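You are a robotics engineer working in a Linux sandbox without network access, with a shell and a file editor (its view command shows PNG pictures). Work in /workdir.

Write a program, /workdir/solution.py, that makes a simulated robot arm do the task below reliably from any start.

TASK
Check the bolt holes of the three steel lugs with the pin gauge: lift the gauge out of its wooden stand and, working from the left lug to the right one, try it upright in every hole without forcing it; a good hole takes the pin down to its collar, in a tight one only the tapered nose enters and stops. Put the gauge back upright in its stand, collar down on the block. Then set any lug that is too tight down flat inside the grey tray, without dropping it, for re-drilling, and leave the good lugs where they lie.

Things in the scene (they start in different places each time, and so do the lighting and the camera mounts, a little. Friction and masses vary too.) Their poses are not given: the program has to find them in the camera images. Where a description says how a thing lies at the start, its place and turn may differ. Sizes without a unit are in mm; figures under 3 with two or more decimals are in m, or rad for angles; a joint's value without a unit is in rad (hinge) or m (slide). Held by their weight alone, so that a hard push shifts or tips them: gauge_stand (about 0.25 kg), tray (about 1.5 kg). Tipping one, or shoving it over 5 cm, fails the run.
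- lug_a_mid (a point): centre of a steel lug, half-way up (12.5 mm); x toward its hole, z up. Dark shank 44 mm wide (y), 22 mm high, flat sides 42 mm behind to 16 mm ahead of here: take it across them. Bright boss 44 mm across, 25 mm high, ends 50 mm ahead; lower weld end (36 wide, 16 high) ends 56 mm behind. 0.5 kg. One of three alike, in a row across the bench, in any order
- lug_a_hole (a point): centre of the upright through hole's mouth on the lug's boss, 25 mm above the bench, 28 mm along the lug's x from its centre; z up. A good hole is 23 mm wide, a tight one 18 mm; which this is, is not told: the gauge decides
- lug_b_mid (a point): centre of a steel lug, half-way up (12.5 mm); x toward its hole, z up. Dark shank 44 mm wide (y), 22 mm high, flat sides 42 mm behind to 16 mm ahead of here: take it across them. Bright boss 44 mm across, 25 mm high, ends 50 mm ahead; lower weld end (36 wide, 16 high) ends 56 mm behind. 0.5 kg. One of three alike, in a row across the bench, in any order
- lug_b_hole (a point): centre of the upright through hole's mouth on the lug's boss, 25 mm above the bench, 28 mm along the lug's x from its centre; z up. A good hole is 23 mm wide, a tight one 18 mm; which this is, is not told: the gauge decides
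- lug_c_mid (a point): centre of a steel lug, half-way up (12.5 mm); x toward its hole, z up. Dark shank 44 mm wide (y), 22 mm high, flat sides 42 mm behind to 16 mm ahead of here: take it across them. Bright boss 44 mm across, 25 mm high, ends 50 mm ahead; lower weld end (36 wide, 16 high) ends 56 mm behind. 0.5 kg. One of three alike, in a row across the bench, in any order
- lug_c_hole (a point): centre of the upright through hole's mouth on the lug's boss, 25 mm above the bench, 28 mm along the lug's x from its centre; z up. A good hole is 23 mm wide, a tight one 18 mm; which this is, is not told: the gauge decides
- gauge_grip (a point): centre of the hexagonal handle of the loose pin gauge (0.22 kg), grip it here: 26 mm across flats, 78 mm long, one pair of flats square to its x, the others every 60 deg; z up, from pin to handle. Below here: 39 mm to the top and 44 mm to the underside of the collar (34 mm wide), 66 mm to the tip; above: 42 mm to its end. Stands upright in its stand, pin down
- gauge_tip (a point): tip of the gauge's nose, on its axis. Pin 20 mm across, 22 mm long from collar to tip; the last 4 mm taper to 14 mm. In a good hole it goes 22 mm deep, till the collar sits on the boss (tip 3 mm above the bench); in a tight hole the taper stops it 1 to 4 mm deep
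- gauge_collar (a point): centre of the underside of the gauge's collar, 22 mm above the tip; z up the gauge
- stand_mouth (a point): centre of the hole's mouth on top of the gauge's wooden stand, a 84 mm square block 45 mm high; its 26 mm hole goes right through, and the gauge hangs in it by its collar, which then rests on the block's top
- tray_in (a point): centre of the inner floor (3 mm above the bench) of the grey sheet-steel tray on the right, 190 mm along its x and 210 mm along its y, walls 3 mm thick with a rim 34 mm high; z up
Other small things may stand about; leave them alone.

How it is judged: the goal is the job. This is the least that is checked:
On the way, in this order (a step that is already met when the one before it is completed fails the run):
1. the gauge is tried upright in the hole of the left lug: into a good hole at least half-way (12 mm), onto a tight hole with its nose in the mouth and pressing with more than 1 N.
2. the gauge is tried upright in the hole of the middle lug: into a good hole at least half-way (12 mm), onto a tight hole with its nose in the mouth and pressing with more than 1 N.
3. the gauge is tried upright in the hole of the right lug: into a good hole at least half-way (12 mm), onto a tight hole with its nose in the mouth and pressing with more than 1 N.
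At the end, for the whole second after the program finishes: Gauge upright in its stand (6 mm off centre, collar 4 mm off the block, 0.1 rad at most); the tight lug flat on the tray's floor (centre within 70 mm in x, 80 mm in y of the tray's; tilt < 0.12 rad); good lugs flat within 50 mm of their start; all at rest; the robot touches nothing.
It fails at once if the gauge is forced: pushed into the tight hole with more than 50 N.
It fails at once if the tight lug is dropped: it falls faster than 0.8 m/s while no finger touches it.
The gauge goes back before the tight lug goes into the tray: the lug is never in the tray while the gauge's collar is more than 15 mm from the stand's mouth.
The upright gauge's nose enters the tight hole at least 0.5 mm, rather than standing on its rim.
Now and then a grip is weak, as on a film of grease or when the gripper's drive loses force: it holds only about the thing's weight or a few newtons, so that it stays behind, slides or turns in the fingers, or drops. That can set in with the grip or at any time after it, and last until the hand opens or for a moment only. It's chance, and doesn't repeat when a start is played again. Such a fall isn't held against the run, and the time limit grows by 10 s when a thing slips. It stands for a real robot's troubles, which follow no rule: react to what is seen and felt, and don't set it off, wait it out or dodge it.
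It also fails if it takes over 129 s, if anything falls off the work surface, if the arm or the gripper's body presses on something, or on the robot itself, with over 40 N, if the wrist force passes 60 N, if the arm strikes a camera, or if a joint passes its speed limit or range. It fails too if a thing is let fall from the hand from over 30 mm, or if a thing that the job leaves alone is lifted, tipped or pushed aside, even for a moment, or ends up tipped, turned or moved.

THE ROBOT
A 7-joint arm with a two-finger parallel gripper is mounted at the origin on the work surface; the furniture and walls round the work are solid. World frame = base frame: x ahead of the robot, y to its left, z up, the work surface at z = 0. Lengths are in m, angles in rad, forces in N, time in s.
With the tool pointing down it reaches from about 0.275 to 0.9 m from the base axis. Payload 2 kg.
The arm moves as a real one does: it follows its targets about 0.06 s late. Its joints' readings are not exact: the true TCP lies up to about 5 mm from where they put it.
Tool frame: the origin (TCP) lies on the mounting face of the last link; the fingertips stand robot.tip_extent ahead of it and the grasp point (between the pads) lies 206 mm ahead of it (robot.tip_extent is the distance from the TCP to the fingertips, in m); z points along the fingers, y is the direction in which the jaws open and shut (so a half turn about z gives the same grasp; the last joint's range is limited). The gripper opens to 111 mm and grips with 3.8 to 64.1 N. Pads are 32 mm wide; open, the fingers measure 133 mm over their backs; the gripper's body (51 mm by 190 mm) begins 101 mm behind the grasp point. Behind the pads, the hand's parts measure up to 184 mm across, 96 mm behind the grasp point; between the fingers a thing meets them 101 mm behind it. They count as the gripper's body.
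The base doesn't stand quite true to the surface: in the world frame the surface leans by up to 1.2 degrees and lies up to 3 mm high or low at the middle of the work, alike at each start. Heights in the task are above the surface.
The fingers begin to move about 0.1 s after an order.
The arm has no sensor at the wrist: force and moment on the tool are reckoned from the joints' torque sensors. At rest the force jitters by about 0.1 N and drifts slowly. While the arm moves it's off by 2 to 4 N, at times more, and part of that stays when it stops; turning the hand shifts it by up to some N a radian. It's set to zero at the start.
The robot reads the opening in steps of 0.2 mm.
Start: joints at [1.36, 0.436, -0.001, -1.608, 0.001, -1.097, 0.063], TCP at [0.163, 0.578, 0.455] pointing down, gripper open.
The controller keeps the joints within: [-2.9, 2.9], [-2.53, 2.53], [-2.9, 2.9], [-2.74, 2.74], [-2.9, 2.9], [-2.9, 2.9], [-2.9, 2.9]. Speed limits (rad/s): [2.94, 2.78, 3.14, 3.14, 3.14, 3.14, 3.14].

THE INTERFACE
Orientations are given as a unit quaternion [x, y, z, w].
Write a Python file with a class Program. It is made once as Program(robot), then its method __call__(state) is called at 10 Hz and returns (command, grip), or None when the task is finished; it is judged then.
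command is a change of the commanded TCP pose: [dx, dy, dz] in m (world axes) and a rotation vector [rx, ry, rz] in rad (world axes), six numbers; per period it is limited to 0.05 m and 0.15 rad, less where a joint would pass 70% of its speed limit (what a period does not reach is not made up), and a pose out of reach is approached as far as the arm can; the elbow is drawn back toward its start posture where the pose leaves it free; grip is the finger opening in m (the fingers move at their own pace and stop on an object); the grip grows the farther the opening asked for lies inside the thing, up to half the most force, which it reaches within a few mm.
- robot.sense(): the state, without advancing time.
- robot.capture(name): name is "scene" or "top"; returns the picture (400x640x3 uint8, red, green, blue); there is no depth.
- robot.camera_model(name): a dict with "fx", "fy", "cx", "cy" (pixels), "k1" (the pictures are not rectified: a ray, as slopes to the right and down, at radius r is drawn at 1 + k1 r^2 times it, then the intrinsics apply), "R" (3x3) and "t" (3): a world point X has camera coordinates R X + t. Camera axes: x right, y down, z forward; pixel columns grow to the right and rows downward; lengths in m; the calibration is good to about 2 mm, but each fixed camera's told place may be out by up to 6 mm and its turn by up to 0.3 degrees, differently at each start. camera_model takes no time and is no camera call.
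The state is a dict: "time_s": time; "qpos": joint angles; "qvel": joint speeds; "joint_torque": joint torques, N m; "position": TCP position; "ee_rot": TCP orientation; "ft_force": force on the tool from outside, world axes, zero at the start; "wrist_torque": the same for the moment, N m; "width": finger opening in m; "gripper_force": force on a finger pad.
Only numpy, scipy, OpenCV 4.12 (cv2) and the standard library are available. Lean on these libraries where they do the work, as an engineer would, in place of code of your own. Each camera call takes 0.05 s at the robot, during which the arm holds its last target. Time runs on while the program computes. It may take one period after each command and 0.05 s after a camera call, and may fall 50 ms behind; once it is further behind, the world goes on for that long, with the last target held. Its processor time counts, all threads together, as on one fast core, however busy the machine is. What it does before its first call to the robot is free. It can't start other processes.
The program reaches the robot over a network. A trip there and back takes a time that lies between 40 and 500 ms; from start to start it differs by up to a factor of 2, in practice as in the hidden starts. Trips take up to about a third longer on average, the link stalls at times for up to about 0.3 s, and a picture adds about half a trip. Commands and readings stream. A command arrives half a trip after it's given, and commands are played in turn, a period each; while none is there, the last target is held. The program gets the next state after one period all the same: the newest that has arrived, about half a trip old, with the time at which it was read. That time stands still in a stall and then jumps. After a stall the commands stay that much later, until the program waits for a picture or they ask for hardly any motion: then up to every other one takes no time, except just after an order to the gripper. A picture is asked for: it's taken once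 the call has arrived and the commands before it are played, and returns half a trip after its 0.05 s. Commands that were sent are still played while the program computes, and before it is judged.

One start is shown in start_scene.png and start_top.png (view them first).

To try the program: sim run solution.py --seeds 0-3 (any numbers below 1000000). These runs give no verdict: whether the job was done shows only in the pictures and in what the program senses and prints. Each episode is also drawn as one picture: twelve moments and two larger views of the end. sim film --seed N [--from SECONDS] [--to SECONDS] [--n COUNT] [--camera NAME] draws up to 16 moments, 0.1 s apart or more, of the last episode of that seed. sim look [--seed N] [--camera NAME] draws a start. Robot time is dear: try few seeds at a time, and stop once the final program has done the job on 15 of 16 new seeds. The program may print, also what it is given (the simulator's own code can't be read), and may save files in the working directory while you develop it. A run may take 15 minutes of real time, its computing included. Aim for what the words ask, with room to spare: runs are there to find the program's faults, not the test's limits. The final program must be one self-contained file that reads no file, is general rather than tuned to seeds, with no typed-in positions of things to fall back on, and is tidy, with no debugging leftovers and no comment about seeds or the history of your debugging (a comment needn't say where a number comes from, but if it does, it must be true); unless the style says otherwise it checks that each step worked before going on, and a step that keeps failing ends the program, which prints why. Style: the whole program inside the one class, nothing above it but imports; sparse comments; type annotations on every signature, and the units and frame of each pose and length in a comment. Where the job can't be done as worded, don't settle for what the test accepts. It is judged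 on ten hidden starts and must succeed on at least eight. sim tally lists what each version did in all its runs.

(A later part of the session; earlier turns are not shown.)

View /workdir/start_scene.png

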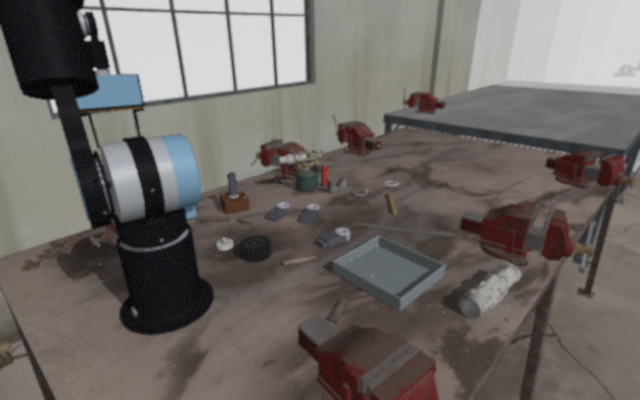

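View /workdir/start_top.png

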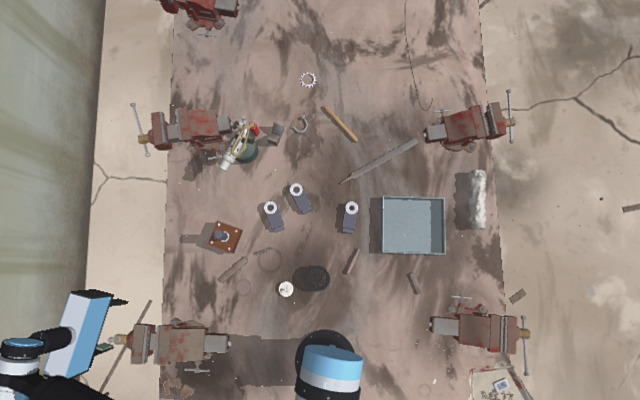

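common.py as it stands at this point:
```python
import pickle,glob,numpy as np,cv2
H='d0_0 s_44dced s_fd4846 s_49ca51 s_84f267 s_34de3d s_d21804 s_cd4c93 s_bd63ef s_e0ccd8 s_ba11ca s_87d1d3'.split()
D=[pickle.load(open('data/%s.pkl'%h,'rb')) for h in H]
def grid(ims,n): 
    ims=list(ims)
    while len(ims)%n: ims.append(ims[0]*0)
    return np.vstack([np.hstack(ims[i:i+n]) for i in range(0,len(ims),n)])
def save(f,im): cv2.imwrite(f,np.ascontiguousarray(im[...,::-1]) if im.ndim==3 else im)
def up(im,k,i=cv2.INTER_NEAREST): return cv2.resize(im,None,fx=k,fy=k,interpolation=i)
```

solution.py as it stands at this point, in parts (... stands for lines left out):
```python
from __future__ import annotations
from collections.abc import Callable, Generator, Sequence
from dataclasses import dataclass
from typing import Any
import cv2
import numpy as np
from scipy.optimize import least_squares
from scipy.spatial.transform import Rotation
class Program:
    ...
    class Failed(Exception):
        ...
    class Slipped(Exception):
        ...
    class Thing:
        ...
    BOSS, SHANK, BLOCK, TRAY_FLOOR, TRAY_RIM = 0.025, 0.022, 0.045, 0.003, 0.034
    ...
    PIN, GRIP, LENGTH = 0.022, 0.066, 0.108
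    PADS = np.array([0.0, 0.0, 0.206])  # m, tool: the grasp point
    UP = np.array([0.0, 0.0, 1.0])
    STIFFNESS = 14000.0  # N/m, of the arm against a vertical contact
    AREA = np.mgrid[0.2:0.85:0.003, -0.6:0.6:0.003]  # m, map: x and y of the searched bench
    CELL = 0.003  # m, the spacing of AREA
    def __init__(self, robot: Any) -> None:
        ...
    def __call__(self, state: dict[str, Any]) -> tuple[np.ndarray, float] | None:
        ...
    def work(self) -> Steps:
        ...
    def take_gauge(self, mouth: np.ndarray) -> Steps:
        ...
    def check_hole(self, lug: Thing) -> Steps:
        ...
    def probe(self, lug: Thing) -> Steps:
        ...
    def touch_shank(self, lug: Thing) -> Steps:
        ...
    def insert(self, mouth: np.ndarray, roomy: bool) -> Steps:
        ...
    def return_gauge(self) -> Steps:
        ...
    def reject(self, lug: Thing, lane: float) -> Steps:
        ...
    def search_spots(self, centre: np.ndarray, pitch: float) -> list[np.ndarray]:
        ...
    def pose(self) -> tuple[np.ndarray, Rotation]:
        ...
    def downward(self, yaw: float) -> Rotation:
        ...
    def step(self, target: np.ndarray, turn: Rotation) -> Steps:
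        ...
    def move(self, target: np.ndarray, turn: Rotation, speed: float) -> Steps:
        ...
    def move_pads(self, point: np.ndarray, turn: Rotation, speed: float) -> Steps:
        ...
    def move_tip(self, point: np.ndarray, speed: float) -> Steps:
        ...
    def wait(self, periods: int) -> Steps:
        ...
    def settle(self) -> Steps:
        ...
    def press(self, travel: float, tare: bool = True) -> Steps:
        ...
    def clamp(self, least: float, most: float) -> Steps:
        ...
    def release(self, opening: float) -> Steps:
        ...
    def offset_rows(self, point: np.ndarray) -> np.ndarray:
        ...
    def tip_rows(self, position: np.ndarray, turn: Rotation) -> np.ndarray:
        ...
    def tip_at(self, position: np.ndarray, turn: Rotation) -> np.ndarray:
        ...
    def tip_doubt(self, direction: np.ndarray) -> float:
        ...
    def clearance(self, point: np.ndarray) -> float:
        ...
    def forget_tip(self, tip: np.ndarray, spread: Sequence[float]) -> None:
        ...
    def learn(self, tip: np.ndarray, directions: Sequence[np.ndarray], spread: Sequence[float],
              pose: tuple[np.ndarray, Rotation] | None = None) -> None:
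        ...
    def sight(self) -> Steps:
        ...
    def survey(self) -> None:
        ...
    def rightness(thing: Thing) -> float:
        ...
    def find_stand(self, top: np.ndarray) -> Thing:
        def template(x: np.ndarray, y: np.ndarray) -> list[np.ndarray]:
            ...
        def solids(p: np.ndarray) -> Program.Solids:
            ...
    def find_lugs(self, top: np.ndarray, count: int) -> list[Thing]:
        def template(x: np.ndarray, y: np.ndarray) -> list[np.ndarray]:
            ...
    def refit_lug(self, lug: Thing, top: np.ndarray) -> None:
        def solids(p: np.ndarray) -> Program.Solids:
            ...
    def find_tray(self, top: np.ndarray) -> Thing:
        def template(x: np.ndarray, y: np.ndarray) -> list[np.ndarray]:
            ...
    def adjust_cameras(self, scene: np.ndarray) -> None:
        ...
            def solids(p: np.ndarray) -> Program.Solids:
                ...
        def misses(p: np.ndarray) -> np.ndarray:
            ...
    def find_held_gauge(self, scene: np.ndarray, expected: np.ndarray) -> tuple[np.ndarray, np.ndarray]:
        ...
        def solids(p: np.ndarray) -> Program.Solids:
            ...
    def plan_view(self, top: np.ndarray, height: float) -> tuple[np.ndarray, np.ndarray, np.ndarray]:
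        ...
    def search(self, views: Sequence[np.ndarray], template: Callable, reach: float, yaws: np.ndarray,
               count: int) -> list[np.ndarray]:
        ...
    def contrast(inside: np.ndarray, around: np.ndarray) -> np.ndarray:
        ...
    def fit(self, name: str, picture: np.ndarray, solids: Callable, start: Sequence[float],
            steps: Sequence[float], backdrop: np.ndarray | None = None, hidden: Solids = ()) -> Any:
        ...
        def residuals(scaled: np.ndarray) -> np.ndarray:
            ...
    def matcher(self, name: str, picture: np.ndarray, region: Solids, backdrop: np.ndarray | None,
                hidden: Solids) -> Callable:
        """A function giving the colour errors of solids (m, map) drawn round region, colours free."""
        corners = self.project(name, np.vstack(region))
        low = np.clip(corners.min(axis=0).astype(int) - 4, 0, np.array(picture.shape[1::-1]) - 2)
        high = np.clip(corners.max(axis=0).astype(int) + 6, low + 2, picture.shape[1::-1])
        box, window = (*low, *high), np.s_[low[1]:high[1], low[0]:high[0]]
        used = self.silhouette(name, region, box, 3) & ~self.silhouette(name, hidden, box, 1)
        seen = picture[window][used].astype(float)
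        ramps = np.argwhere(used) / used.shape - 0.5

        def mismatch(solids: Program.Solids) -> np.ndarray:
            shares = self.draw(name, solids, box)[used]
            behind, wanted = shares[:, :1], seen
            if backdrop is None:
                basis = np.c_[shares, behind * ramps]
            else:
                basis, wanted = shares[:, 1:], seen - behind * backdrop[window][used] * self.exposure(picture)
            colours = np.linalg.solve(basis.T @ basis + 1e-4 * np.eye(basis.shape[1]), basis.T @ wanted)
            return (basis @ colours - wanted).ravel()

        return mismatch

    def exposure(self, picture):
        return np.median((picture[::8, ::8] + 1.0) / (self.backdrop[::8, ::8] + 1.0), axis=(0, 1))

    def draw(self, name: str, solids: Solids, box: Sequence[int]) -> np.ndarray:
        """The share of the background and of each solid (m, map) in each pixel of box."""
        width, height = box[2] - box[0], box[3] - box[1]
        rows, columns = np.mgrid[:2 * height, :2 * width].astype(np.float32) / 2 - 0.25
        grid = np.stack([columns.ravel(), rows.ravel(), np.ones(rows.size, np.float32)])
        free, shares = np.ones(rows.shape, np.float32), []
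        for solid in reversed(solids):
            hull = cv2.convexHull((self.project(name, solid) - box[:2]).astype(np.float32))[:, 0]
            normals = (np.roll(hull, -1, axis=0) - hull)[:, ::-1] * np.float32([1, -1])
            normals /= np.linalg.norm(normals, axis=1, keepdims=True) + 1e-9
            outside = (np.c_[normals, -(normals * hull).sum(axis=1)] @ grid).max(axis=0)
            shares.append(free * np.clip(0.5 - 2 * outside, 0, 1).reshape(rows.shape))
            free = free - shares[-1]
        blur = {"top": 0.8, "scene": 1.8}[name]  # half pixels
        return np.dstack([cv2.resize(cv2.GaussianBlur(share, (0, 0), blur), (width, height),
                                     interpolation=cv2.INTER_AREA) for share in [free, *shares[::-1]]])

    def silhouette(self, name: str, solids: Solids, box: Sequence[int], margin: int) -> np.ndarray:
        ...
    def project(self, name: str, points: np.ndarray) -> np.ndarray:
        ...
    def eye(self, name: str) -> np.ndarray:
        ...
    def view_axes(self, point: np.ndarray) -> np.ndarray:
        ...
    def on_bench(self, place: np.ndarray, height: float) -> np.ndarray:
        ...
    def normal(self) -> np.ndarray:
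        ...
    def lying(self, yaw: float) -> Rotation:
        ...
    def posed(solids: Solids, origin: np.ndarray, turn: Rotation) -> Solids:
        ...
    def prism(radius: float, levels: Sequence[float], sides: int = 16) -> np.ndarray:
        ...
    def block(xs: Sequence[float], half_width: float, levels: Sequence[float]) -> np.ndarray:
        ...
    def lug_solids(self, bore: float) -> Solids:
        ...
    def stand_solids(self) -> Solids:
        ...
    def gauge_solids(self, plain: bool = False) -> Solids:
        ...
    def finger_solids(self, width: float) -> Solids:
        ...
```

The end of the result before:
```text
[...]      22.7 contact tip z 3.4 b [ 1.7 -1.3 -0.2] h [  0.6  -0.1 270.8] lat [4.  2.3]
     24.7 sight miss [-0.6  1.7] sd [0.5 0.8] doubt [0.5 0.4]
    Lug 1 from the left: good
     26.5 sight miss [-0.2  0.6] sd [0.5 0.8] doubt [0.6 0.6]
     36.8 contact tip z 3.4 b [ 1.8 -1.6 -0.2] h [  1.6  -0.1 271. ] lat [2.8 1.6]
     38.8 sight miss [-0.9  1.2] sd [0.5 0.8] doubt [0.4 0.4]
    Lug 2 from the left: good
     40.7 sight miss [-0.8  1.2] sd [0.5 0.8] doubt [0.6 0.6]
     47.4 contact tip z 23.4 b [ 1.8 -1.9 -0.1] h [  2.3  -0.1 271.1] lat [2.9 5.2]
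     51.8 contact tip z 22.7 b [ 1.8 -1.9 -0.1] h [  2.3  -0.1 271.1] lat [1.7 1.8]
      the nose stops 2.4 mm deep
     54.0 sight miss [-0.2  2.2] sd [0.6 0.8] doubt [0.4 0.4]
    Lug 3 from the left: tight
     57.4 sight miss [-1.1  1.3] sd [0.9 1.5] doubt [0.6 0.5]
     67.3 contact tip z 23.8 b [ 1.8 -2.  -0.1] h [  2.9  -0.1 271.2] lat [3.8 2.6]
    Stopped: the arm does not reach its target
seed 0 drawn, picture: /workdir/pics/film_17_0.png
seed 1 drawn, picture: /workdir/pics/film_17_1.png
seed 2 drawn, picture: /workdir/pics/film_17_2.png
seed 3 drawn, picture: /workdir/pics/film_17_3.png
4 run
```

```bash
cd /workdir; cat > lg.py <<'E'
import sys,pickle,numpy as np
np.set_printoptions(precision=1,suppress=True,linewidth=190)
d=pickle.load(open('data/r_%s.pkl'%sys.argv[1],'rb')); a,b=map(float,sys.argv[2:4]); k=int(sys.argv[4]) if len(sys.argv)>4 else 1
for st,p,g in d['log'][::k]:
    if a<=st['time_s']<=b: print('%.2f'%st['time_s'],p*1e3,(st['position']-p)*1e3,'%.3f'%abs(st['qvel']).max(),st['ft_force'],'%.1f %.1f %.1f'%(g*1e3,st['width']*1e3,st['gripper_force']))
E
python3 lg.py 27b7be 5.5 9 4; python3 lg.py 44dced 7 9 4;  python3 lg.py 49ca51 11.5 23.5 2; python3 lg.py 49ca51 72 80 4
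```

```text
5.80 [434.1 296.9 298. ] [ 0.  -0.1  0.4] 0.023 [ 3.6 -2.9 -0.9] 65.0 65.0 0.0
6.19 [434.1 296.9 298. ] [ 0.  -0.1  0.4] 0.020 [ 3.9 -3.  -1.2] 65.0 65.0 0.0
6.57 [434.1 296.9 298. ] [ 0.  -0.1  0.4] 0.018 [ 4.  -3.1 -1.1] 65.0 65.0 0.0
11.79 [477.3 106.9 331.4] [-0.1  0.4  6.2] 0.001 [-0.7 -1.  -4.8] 13.0 28.8 32.0
12.04 [477.3 106.5 317.8] [-0.1  0.5 19.9] 0.001 [-0.4 -0.4 -5.1] 13.0 28.8 32.0
12.25 [477.2 106.2 304.1] [-0.   0.9 33.3] 0.025 [ 0.  -1.2 -4.9] 13.0 28.8 32.0
12.45 [477.2 106.1 298.5] [ 0.4  1.1 32.8] 0.139 [ 0.  -0.6 -3.5] 13.0 28.8 32.0
12.61 [477.2 106.1 298.5] [ 0.   0.2 21. ] 0.158 [ 0.5 -1.8 -5.3] 13.0 28.8 32.0
12.84 [477.2 106.1 298.5] [-0.  -0.1  5.2] 0.117 [ 0.3 -0.  -2.8] 13.0 28.8 32.0
13.03 [477.2 106.1 298.5] [-0.  -0.2 -0.1] 0.016 [ 0.2 -1.  -4.9] 13.0 28.8 32.0
13.20 [477.2 106.1 298.5] [ 0.  -0.2 -0.1] 0.001 [ 0.2 -0.9 -4.2] 13.0 28.8 32.0
13.44 [477.2 106.1 297.7] [-0.  -0.2  1. ] 0.003 [ 0.3 -0.7 -4.7] 13.0 28.8 32.0
13.65 [477.2 106.1 297.2] [-0.1  0.   1.5] 0.005 [ 1.  -0.2 -5. ] 13.0 28.8 32.0
13.80 [477.2 106.1 297.2] [-0.1 -0.1  1.6] 0.004 [-0.2 -0.6 -4.2] 13.0 28.8 32.0
14.03 [477.2 106.1 297.2] [-0.1 -0.1  1.6] 0.021 [-0.3 -0.4 -4.2] 13.0 28.8 32.0
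14.22 [477.2 106.1 296.8] [ 0.1 -0.1  1.4] 0.008 [ 0.2 -0.2 -3.5] 13.0 28.8 32.0
14.40 [477.2 106.1 296.3] [ 0.1 -0.1  1.5] 0.003 [ 0.2 -1.1 -4.4] 13.0 28.8 32.0
14.63 [477.2 106.1 296.2] [ 0.  -0.1  1.5] 0.002 [-0.8 -0.7 -4.4] 13.0 28.8 32.0
14.82 [477.2 106.1 295.9] [ 0.1 -0.1  1.5] 0.007 [-0.6 -1.  -4.2] 13.0 28.8 32.0
14.93 [477.2 106.1 295.5] [ 0.2 -0.   1.5] 0.006 [-0.8 -1.  -4.1] 13.0 28.8 32.0
15.18 [477.2 106.1 295.2] [ 0.3 -0.   1.5] 0.002 [-1.  -1.6 -4.3] 13.0 28.8 32.0
15.45 [477.2 106.1 294.7] [ 0.1 -0.1  1.5] 0.010 [-0.3 -2.3 -4.2] 13.0 28.8 32.0
15.63 [477.2 106.1 294.4] [ 0.  -0.1  1.5] 0.001 [ 0.2 -1.8 -4.2] 13.0 28.8 32.0
15.85 [477.2 106.1 294.2] [ 0.1 -0.1  1.4] 0.002 [ 1.  -2.  -3.7] 13.0 28.8 32.0
16.04 [477.2 106.1 293.6] [-0.  -0.1  1.4] 0.005 [ 0.5 -2.6 -3.6] 13.0 28.8 32.0
16.25 [477.2 106.1 293.3] [-0.  -0.1  1.4] 0.001 [ 0.2 -2.4 -3.3] 13.0 28.8 32.0
16.40 [477.2 106.1 293.2] [ 0.1 -0.1  1.4] 0.005 [ 0.  -2.7 -3. ] 13.0 28.8 32.0
16.61 [477.2 106.1 292.4] [ 0.  -0.2  1.5] 0.007 [-0.5 -1.2 -4. ] 13.0 28.8 32.1
16.81 [477.2 106.1 292.1] [-0.  -0.1  1.5] 0.002 [-1.6 -2.1 -4.1] 13.0 28.8 32.0
17.00 [477.2 106.1 292.1] [ 0.  -0.   1.5] 0.008 [-1.3 -1.3 -3.6] 13.0 28.8 32.0
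17.23 [477.2 106.1 291.2] [-0.   0.   1.4] 0.007 [ 1.1 -0.3 -2.8] 13.0 28.8 32.0
17.45 [477.2 106.1 291.1] [-0.  -0.1  1.4] 0.003 [ 0.7 -0.4 -2.9] 13.0 28.8 32.0
17.59 [477.2 106.1 291. ] [-0.  -0.2  1.4] 0.002 [ 0.8 -0.3 -3.3] 13.0 28.8 32.0
17.79 [477.2 106.1 290.5] [ 0.1 -0.1  1.4] 0.011 [ 0.7 -0.2 -3.2] 13.0 28.8 32.0
18.03 [477.2 106.1 290. ] [ 0.1 -0.1  1.4] 0.000 [ 1.4 -0.3 -2.9] 13.0 28.8 32.0
18.25 [477.2 106.1 290. ] [ 0.1 -0.1  1.4] 0.000 [ 1.8 -1.  -2.7] 13.0 28.8 32.0
18.40 [477.2 106.1 289.8] [ 0.1 -0.1  1.4] 0.009 [ 2.  -1.7 -2.9] 13.0 28.8 32.1
18.61 [477.2 106.1 286.4] [ 0.1 -0.1  4. ] 0.001 [ 2.2 -2.1 -3.3] 13.0 28.8 32.1
18.82 [477.2 106.1 279.8] [ 0.1 -0.1 10.6] 0.001 [ 2.6 -1.8 -3.5] 13.0 28.8 32.1
19.04 [477.2 106.1 276.4] [ 0.1 -0.1 13.8] 0.017 [ 2.4 -2.1 -3.1] 13.0 28.8 32.1
19.18 [477.2 106.1 276.4] [ 0.  -0.1 11.9] 0.058 [ 1.  -2.7 -3.3] 13.0 28.8 32.0
19.42 [477.2 106.1 276.4] [ 0.1 -0.1  3.9] 0.071 [ 1.4 -2.  -3. ] 13.0 28.8 32.0
19.65 [477.2 106.1 275.6] [-0.  -0.2  0.7] 0.002 [ 1.5 -2.4 -3.4] 13.0 28.8 32.0
19.84 [477.2 106.1 275. ] [-0.  -0.2  1.4] 0.001 [ 1.6 -2.1 -3.3] 13.0 28.8 32.0
20.05 [477.2 106.1 275. ] [-0.  -0.2  1.5] 0.003 [ 1.3 -2.1 -3.4] 13.0 28.8 32.0
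20.24 [477.2 106.1 275. ] [-0.1 -0.1  1.5] 0.016 [-0.7 -2.2 -3.6] 13.0 28.8 32.0
20.35 [477.2 106.1 274.7] [-0.1 -0.2  1.4] 0.006 [-1.8 -1.4 -3.5] 13.0 28.8 32.0
20.62 [477.2 106.1 274.1] [-0.1 -0.1  1.5] 0.003 [-0.  -1.4 -4.1] 13.0 28.8 32.0
20.83 [477.2 106.1 273.9] [-0.1 -0.1  1.5] 0.001 [-0.5 -1.4 -4. ] 13.0 28.8 32.0
21.03 [477.2 106.1 273.7] [-0.  -0.1  1.4] 0.007 [ 0.2 -1.3 -3.4] 13.0 28.8 32.0
21.24 [477.2 106.1 273. ] [ 0.1 -0.1  1.4] 0.003 [-0.9 -1.5 -2.7] 13.0 28.8 32.0
21.44 [477.2 106.1 272.9] [0.1 0.1 1.4] 0.001 [ 0.1 -2.4 -2.8] 13.0 28.8 32.0
21.65 [477.2 106.1 272.8] [0.2 0.  1.4] 0.010 [-0.  -2.1 -2.9] 13.0 28.8 32.0
21.85 [477.2 106.1 272.8] [0.3 0.  0.9] 0.004 [ 0.2 -0.8  3.7] 13.0 28.8 32.0
22.02 [477.2 106.1 272.6] [0.3 0.  1. ] 0.005 [ 0.3 -0.7  3.1] 13.0 28.8 32.1
22.20 [477.2 106.1 272.4] [ 0.2 -0.1  1. ] 0.007 [ 0.5 -0.8  2.9] 13.0 28.8 32.1
22.42 [477.2 106.1 272.2] [ 0.1 -0.2  0.9] 0.005 [ 1.1 -0.4  3.5] 13.0 28.6 32.1
22.63 [477.2 106.1 272.2] [ 0.1 -0.2  1. ] 0.001 [ 1.4 -0.8  3.6] 13.0 28.6 32.1
22.77 [477.2 106.1 278.3] [ 0.2 -0.2 -5.2] 0.001 [ 1.6 -0.8  7.2] 13.0 28.6 32.1
23.03 [477.2 106.1 294.2] [  0.2  -0.2 -21.2] 0.003 [ 1.3 -0.5 11.1] 13.0 28.6 32.1
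23.25 [477.2 106.  313.8] [  0.2  -0.1 -40.8] 0.002 [ 1.5  0.1 10. ] 13.0 28.6 32.1
23.45 [477.2 106.  329.7] [ -1.1  -0.2 -52.7] 0.159 [ 1.4 -0.9 -4.8] 13.0 28.6 32.0
72.02 [205.1 499.7 435. ] [-40.4  75.8  19.7] 0.101 [-1.3 -0.1 -0.5] 70.0 67.2 0.0
72.43 [261.3 396.1 408.4] [-82.7 150.9  38.7] 0.294 [-1.3  1.  -2.3] 70.0 70.0 0.0
72.83 [330.9 267.9 375.5] [-110.7  202.9   53.1] 0.415 [ 0.7 -1.9 -1.4] 70.0 70.0 0.0
73.22 [403.2 134.5 341.2] [-123.5  225.9   59.4] 0.413 [ 0.6 -1.8 -1.1] 70.0 70.0 0.0
73.61 [467.3  16.3 310.9] [-118.   215.2   57.9] 0.723 [ 1.  -1.6 -0.9] 70.0 70.0 0.0
74.01 [513.5 -68.7 289. ] [-93.5 168.5  45.2] 0.821 [ 0.4 -1.8 -2.3] 70.0 70.0 0.0
74.42 [ 534.6 -107.6  279.1] [-52.3  91.   25.8] 0.563 [ 0.  -3.3 -0.7] 70.0 70.0 0.0
74.74 [ 535.5 -109.2  260.6] [-20.4  31.9  28.5] 0.333 [ 0.  -2.9 -1.2] 70.0 70.0 0.0
75.20 [ 535.5 -109.2  242.6] [-0.4 -0.1 36.3] 0.078 [ 0.1 -2.5 -2.9] 70.0 70.0 0.0
75.62 [ 535.5 -109.2  242.6] [-0.2  0.2  6.9] 0.151 [-1.1 -1.3 -0.8] 70.0 70.0 0.0
75.97 [ 535.5 -109.2  242.6] [-0.  -0.2 -0.2] 0.056 [-1.5 -4.5 -1.4] 70.0 70.0 0.0
76.40 [ 535.5 -109.2  242.6] [ 0.  -0.1  0.4] 0.047 [ 0.4 -3.3 -0.8] 70.0 70.0 0.0
76.83 [ 535.5 -109.2  242.6] [ 0.  -0.1  0.4] 0.042 [-0.1 -2.9 -0.5] 70.0 70.0 0.0
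77.23 [ 535.5 -109.2  242.6] [ 0.  -0.1  0.4] 0.036 [-0.1 -2.9 -0.5] 70.0 70.0 0.0
77.60 [ 535.5 -109.2  242.6] [ 0.  -0.1  0.4] 0.033 [-0.2 -3.3 -0.8] 70.0 70.0 0.0
```

```bash
cd /workdir; cat > vs.py <<'E'
import sys,types,importlib; from common import *; import solution
np.set_printoptions(precision=1,suppress=True,linewidth=190)
def mk(snap):
    P=object.__new__(solution.Program); P.__dict__.update(snap); P.robot=types.SimpleNamespace(tip_extent=.217); return P
if __name__=='__main__':
  T=[]
  for h in sys.argv[1:]:
    d=pickle.load(open('data/r_%s.pkl'%h,'rb'))
    print([ (round(l[0]['time_s'],2),(l[0]['position']-d['log'][0][0]['position'])*1e3) for l in d['log'][:4]])
    for snap,im,e,*a in d['sights']:
        P=mk(snap); r=P.find_held_gauge(im,e,*a); print(P.view_axes(e)@(r[0]-e)*1e3,r[1]*1e3,P.exposure(im)*100,*r[2:])
        u,v=P.project('scene',e+[0,0,.04]).astype(int); K=8
        g=1.0*200/np.percentile(im[v-28:v+28,u-15:u+15],98)
        c=up((im[v-28:v+28,u-15:u+15]*g).clip(0,255).astype(np.uint8),K,cv2.INTER_CUBIC); c2=c.copy()
        for s in P.posed(P.gauge_solids(True),r[0],P.lying(0)):
            p=((P.project('scene',s)-[u-15,v-28]+.5)*K).astype(np.int32); cv2.polylines(c2,[cv2.convexHull(p)],True,(255,255,0))
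        T+= [c,c2]
  save('a.png',grid(T[:24],8))
E
python3 vs.py 49ca51
```

View /workdir/a.png

```text
[(0.0, array([0., 0., 0.])), (1.82, array([0., 0., 0.])), (1.92, array([0., 0., 0.])), (2.02, array([0., 0., 0.]))]
[-1.9  0.9] [0.9 1.5] [100. 100. 100.]
[-0.6  2.7] [0.5 0.8] [100. 100. 100.]
[-0.6  1.7] [0.5 0.8] [100. 100. 100.]
[-0.2  0.6] [0.5 0.8] [100. 100. 100.]
[-0.9  1.2] [0.5 0.8] [100. 100. 100.]
[-0.8  1.2] [0.5 0.8] [100. 100. 100.]
[-0.2  2.2] [0.6 0.8] [100. 100. 100.]
[-1.1  1.3] [0.9 1.5] [100. 100. 100.]
```

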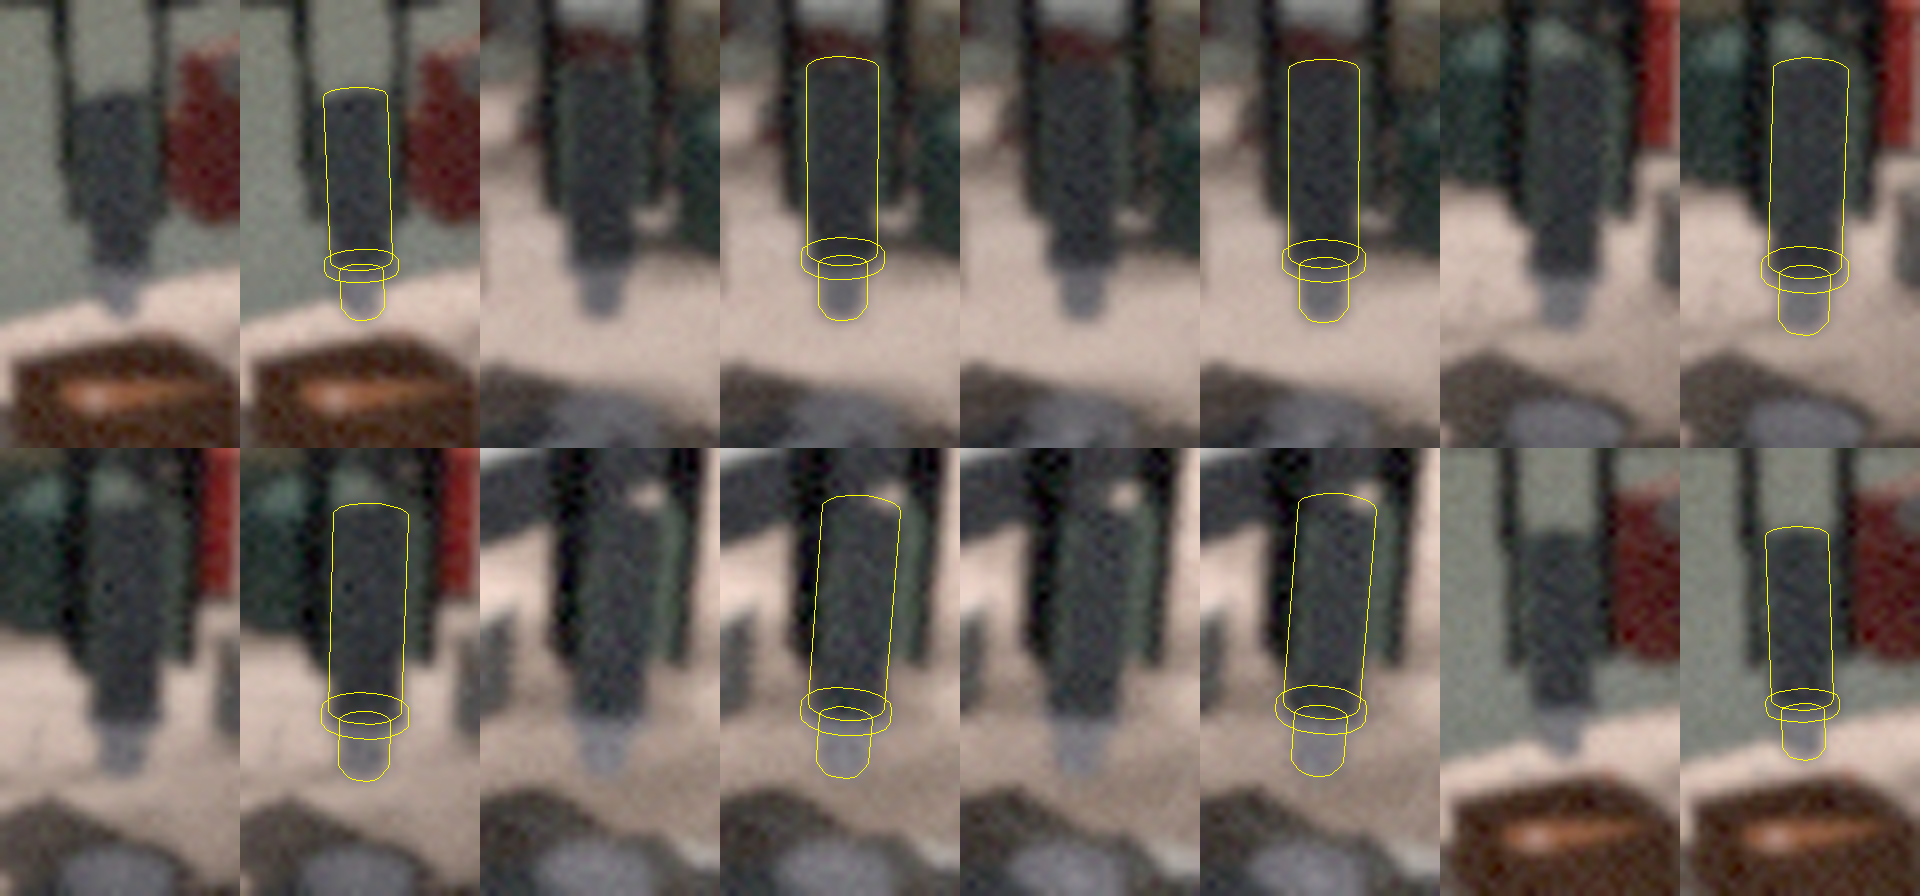

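```bash
cd /workdir; python3 - <<'E'
s=open('solution.py').read()
s=s.replace('''        seen = picture[window][used].astype(float)
''','''        seen = self.light(picture[window][used])
        weight = self.gw(seen)
''')
s=s.replace("seen - behind * backdrop[window][used] * self.exposure(picture)","seen - behind * self.light(backdrop[window][used])")
s=s.replace('''            colours = np.linalg.solve(basis.T @ basis + 1e-4 * np.eye(basis.shape[1]), basis.T @ wanted)
''','''            basis, wanted = weight * basis, weight * wanted
            colours = np.linalg.solve(basis.T @ basis + 1e-4 * np.eye(basis.shape[1]), basis.T @ wanted)
''')
s=s.replace('''    def exposure(self, picture):
        return np.median((picture[::8, ::8] + 1.0) / (self.backdrop[::8, ::8] + 1.0), axis=(0, 1))
''','''    G=1.0; BL={"top": 0.8, "scene": 1.8}
    def light(self, p): return 128*(p/128.)**self.G
    def gw(self, seen): return 1/(self.G*((seen.mean(1,keepdims=True)+2)/128)**(1-1/self.G))
''').replace('{"top": 0.8, "scene": 1.8}[name]','self.BL[name]')
open('sol_t.py','w').write(s)
E
cat > tg.py <<'E'
import sys,types; from common import *; import sol_t
np.set_printoptions(precision=1,suppress=True,linewidth=190)
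class R:
    tip_extent=.217
    def __init__(s,d): s.d=d
    def camera_model(s,n): return s.d[n][0]
    def capture(s,n): return s.d[n][1][0]
    def sense(s): return dict(position=np.zeros(3),ee_rot=[1,0,0,0],width=.1)
class Q(sol_t.Program):
    def fit(s,name,*a,**k):
        r=super().fit(name,*a,**k); C.setdefault(name+s.tag,[]).append(r.cost/len(r.fun)); return r
d=pickle.load(open('data/r_49ca51.pkl','rb'))
for G in (1,1.5,2.2):
  for bl in ((.5,1.4),(.8,1.8),(1.1,2.2)):
    Q.G=G; Q.BL=dict(top=bl[0],scene=bl[1]); C={}; Q.tag=''; pl=[]
    for x in D[:6]:
        P=Q(R(x)); P.survey(); pl.append([*P.plane[1:]*1e3,*sorted(l.bore*1e3 for l in P.lugs)])
    Q.tag='s'; m=[]
    for snap,im,e in d['sights']:
        P=object.__new__(Q); P.__dict__.update(snap); P.robot=R; r=P.find_held_gauge(im,e); m.append(P.view_axes(e)[1]@(r[0]-e)*1e3)
    print(G,bl,{k:round(np.mean(v),1) for k,v in C.items()},np.mean(pl,0),np.std(pl,0),np.array(m))
E
OMP_NUM_THREADS=1 python3 tg.py
```

```text
1 (0.5, 1.4) {'top': np.float64(34.4), 'scene': np.float64(21.3), 'scenes': np.float64(7.3)} [ 6.6 14.6 19.3 23.6 24.7] [3.8 2.2 0.7 0.6 0.9] [1.  2.6 1.7 0.7 1.4 1.3 2.2 1.5]
1 (0.8, 1.8) {'top': np.float64(32.9), 'scene': np.float64(19.9), 'scenes': np.float64(6.6)} [ 6.9 14.4 19.2 23.6 24.7] [3.4 2.2 0.6 0.7 1. ] [0.9 2.7 1.7 0.6 1.2 1.2 2.2 1.3]
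1 (1.1, 2.2) {'top': np.float64(33.6), 'scene': np.float64(19.7), 'scenes': np.float64(6.7)} [ 6.5 14.  19.2 23.9 24.8] [3.1 2.4 0.6 0.8 1. ] [0.8 2.6 1.7 0.4 1.1 1.1 2.3 1.3]
1.5 (0.5, 1.4) {'top': np.float64(34.6), 'scene': np.float64(20.3), 'scenes': np.float64(7.4)} [ 6.2 13.8 19.6 24.  24.9] [3.2 2.1 0.6 0.6 0.7] [1.1 2.3 1.5 0.7 1.3 1.4 2.5 1.6]
1.5 (0.8, 1.8) {'top': np.float64(33.0), 'scene': np.float64(19.0), 'scenes': np.float64(6.9)} [ 6.3 13.3 19.6 24.2 24.9] [3.  2.3 0.5 0.6 0.7] [1.  2.2 1.5 0.7 1.3 1.4 2.7 1.4]
1.5 (1.1, 2.2) {'top': np.float64(34.0), 'scene': np.float64(18.9), 'scenes': np.float64(7.2)} [ 6.3 12.9 19.8 24.6 25.1] [2.8 2.5 0.6 0.7 0.8] [1.1 2.2 1.5 0.8 1.2 1.5 3.2 1.5]
2.2 (0.5, 1.4) {'top': np.float64(36.3), 'scene': np.float64(19.2), 'scenes': np.float64(8.1)} [ 6.4 12.8 20.  24.4 25. ] [3.  2.3 0.5 0.4 0.6] [1.2 2.  1.2 0.8 1.3 1.9 2.9 1.7]
2.2 (0.8, 1.8) {'top': np.float64(35.2), 'scene': np.float64(18.2), 'scenes': np.float64(8.0)} [ 6.2 12.2 20.3 24.9 25.2] [3.  2.5 0.5 0.5 0.6] [1.2 1.8 1.1 0.9 1.3 2.1 3.6 1.8]
2.2 (1.1, 2.2) {'top': np.float64(36.8), 'scene': np.float64(18.8), 'scenes': np.float64(8.6)} [ 6.  11.7 20.6 25.3 25.7] [3.7 2.8 0.5 0.5 0.6] [1.4 1.8 1.  1.1 1.5 2.7 4.3 1.9]
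```

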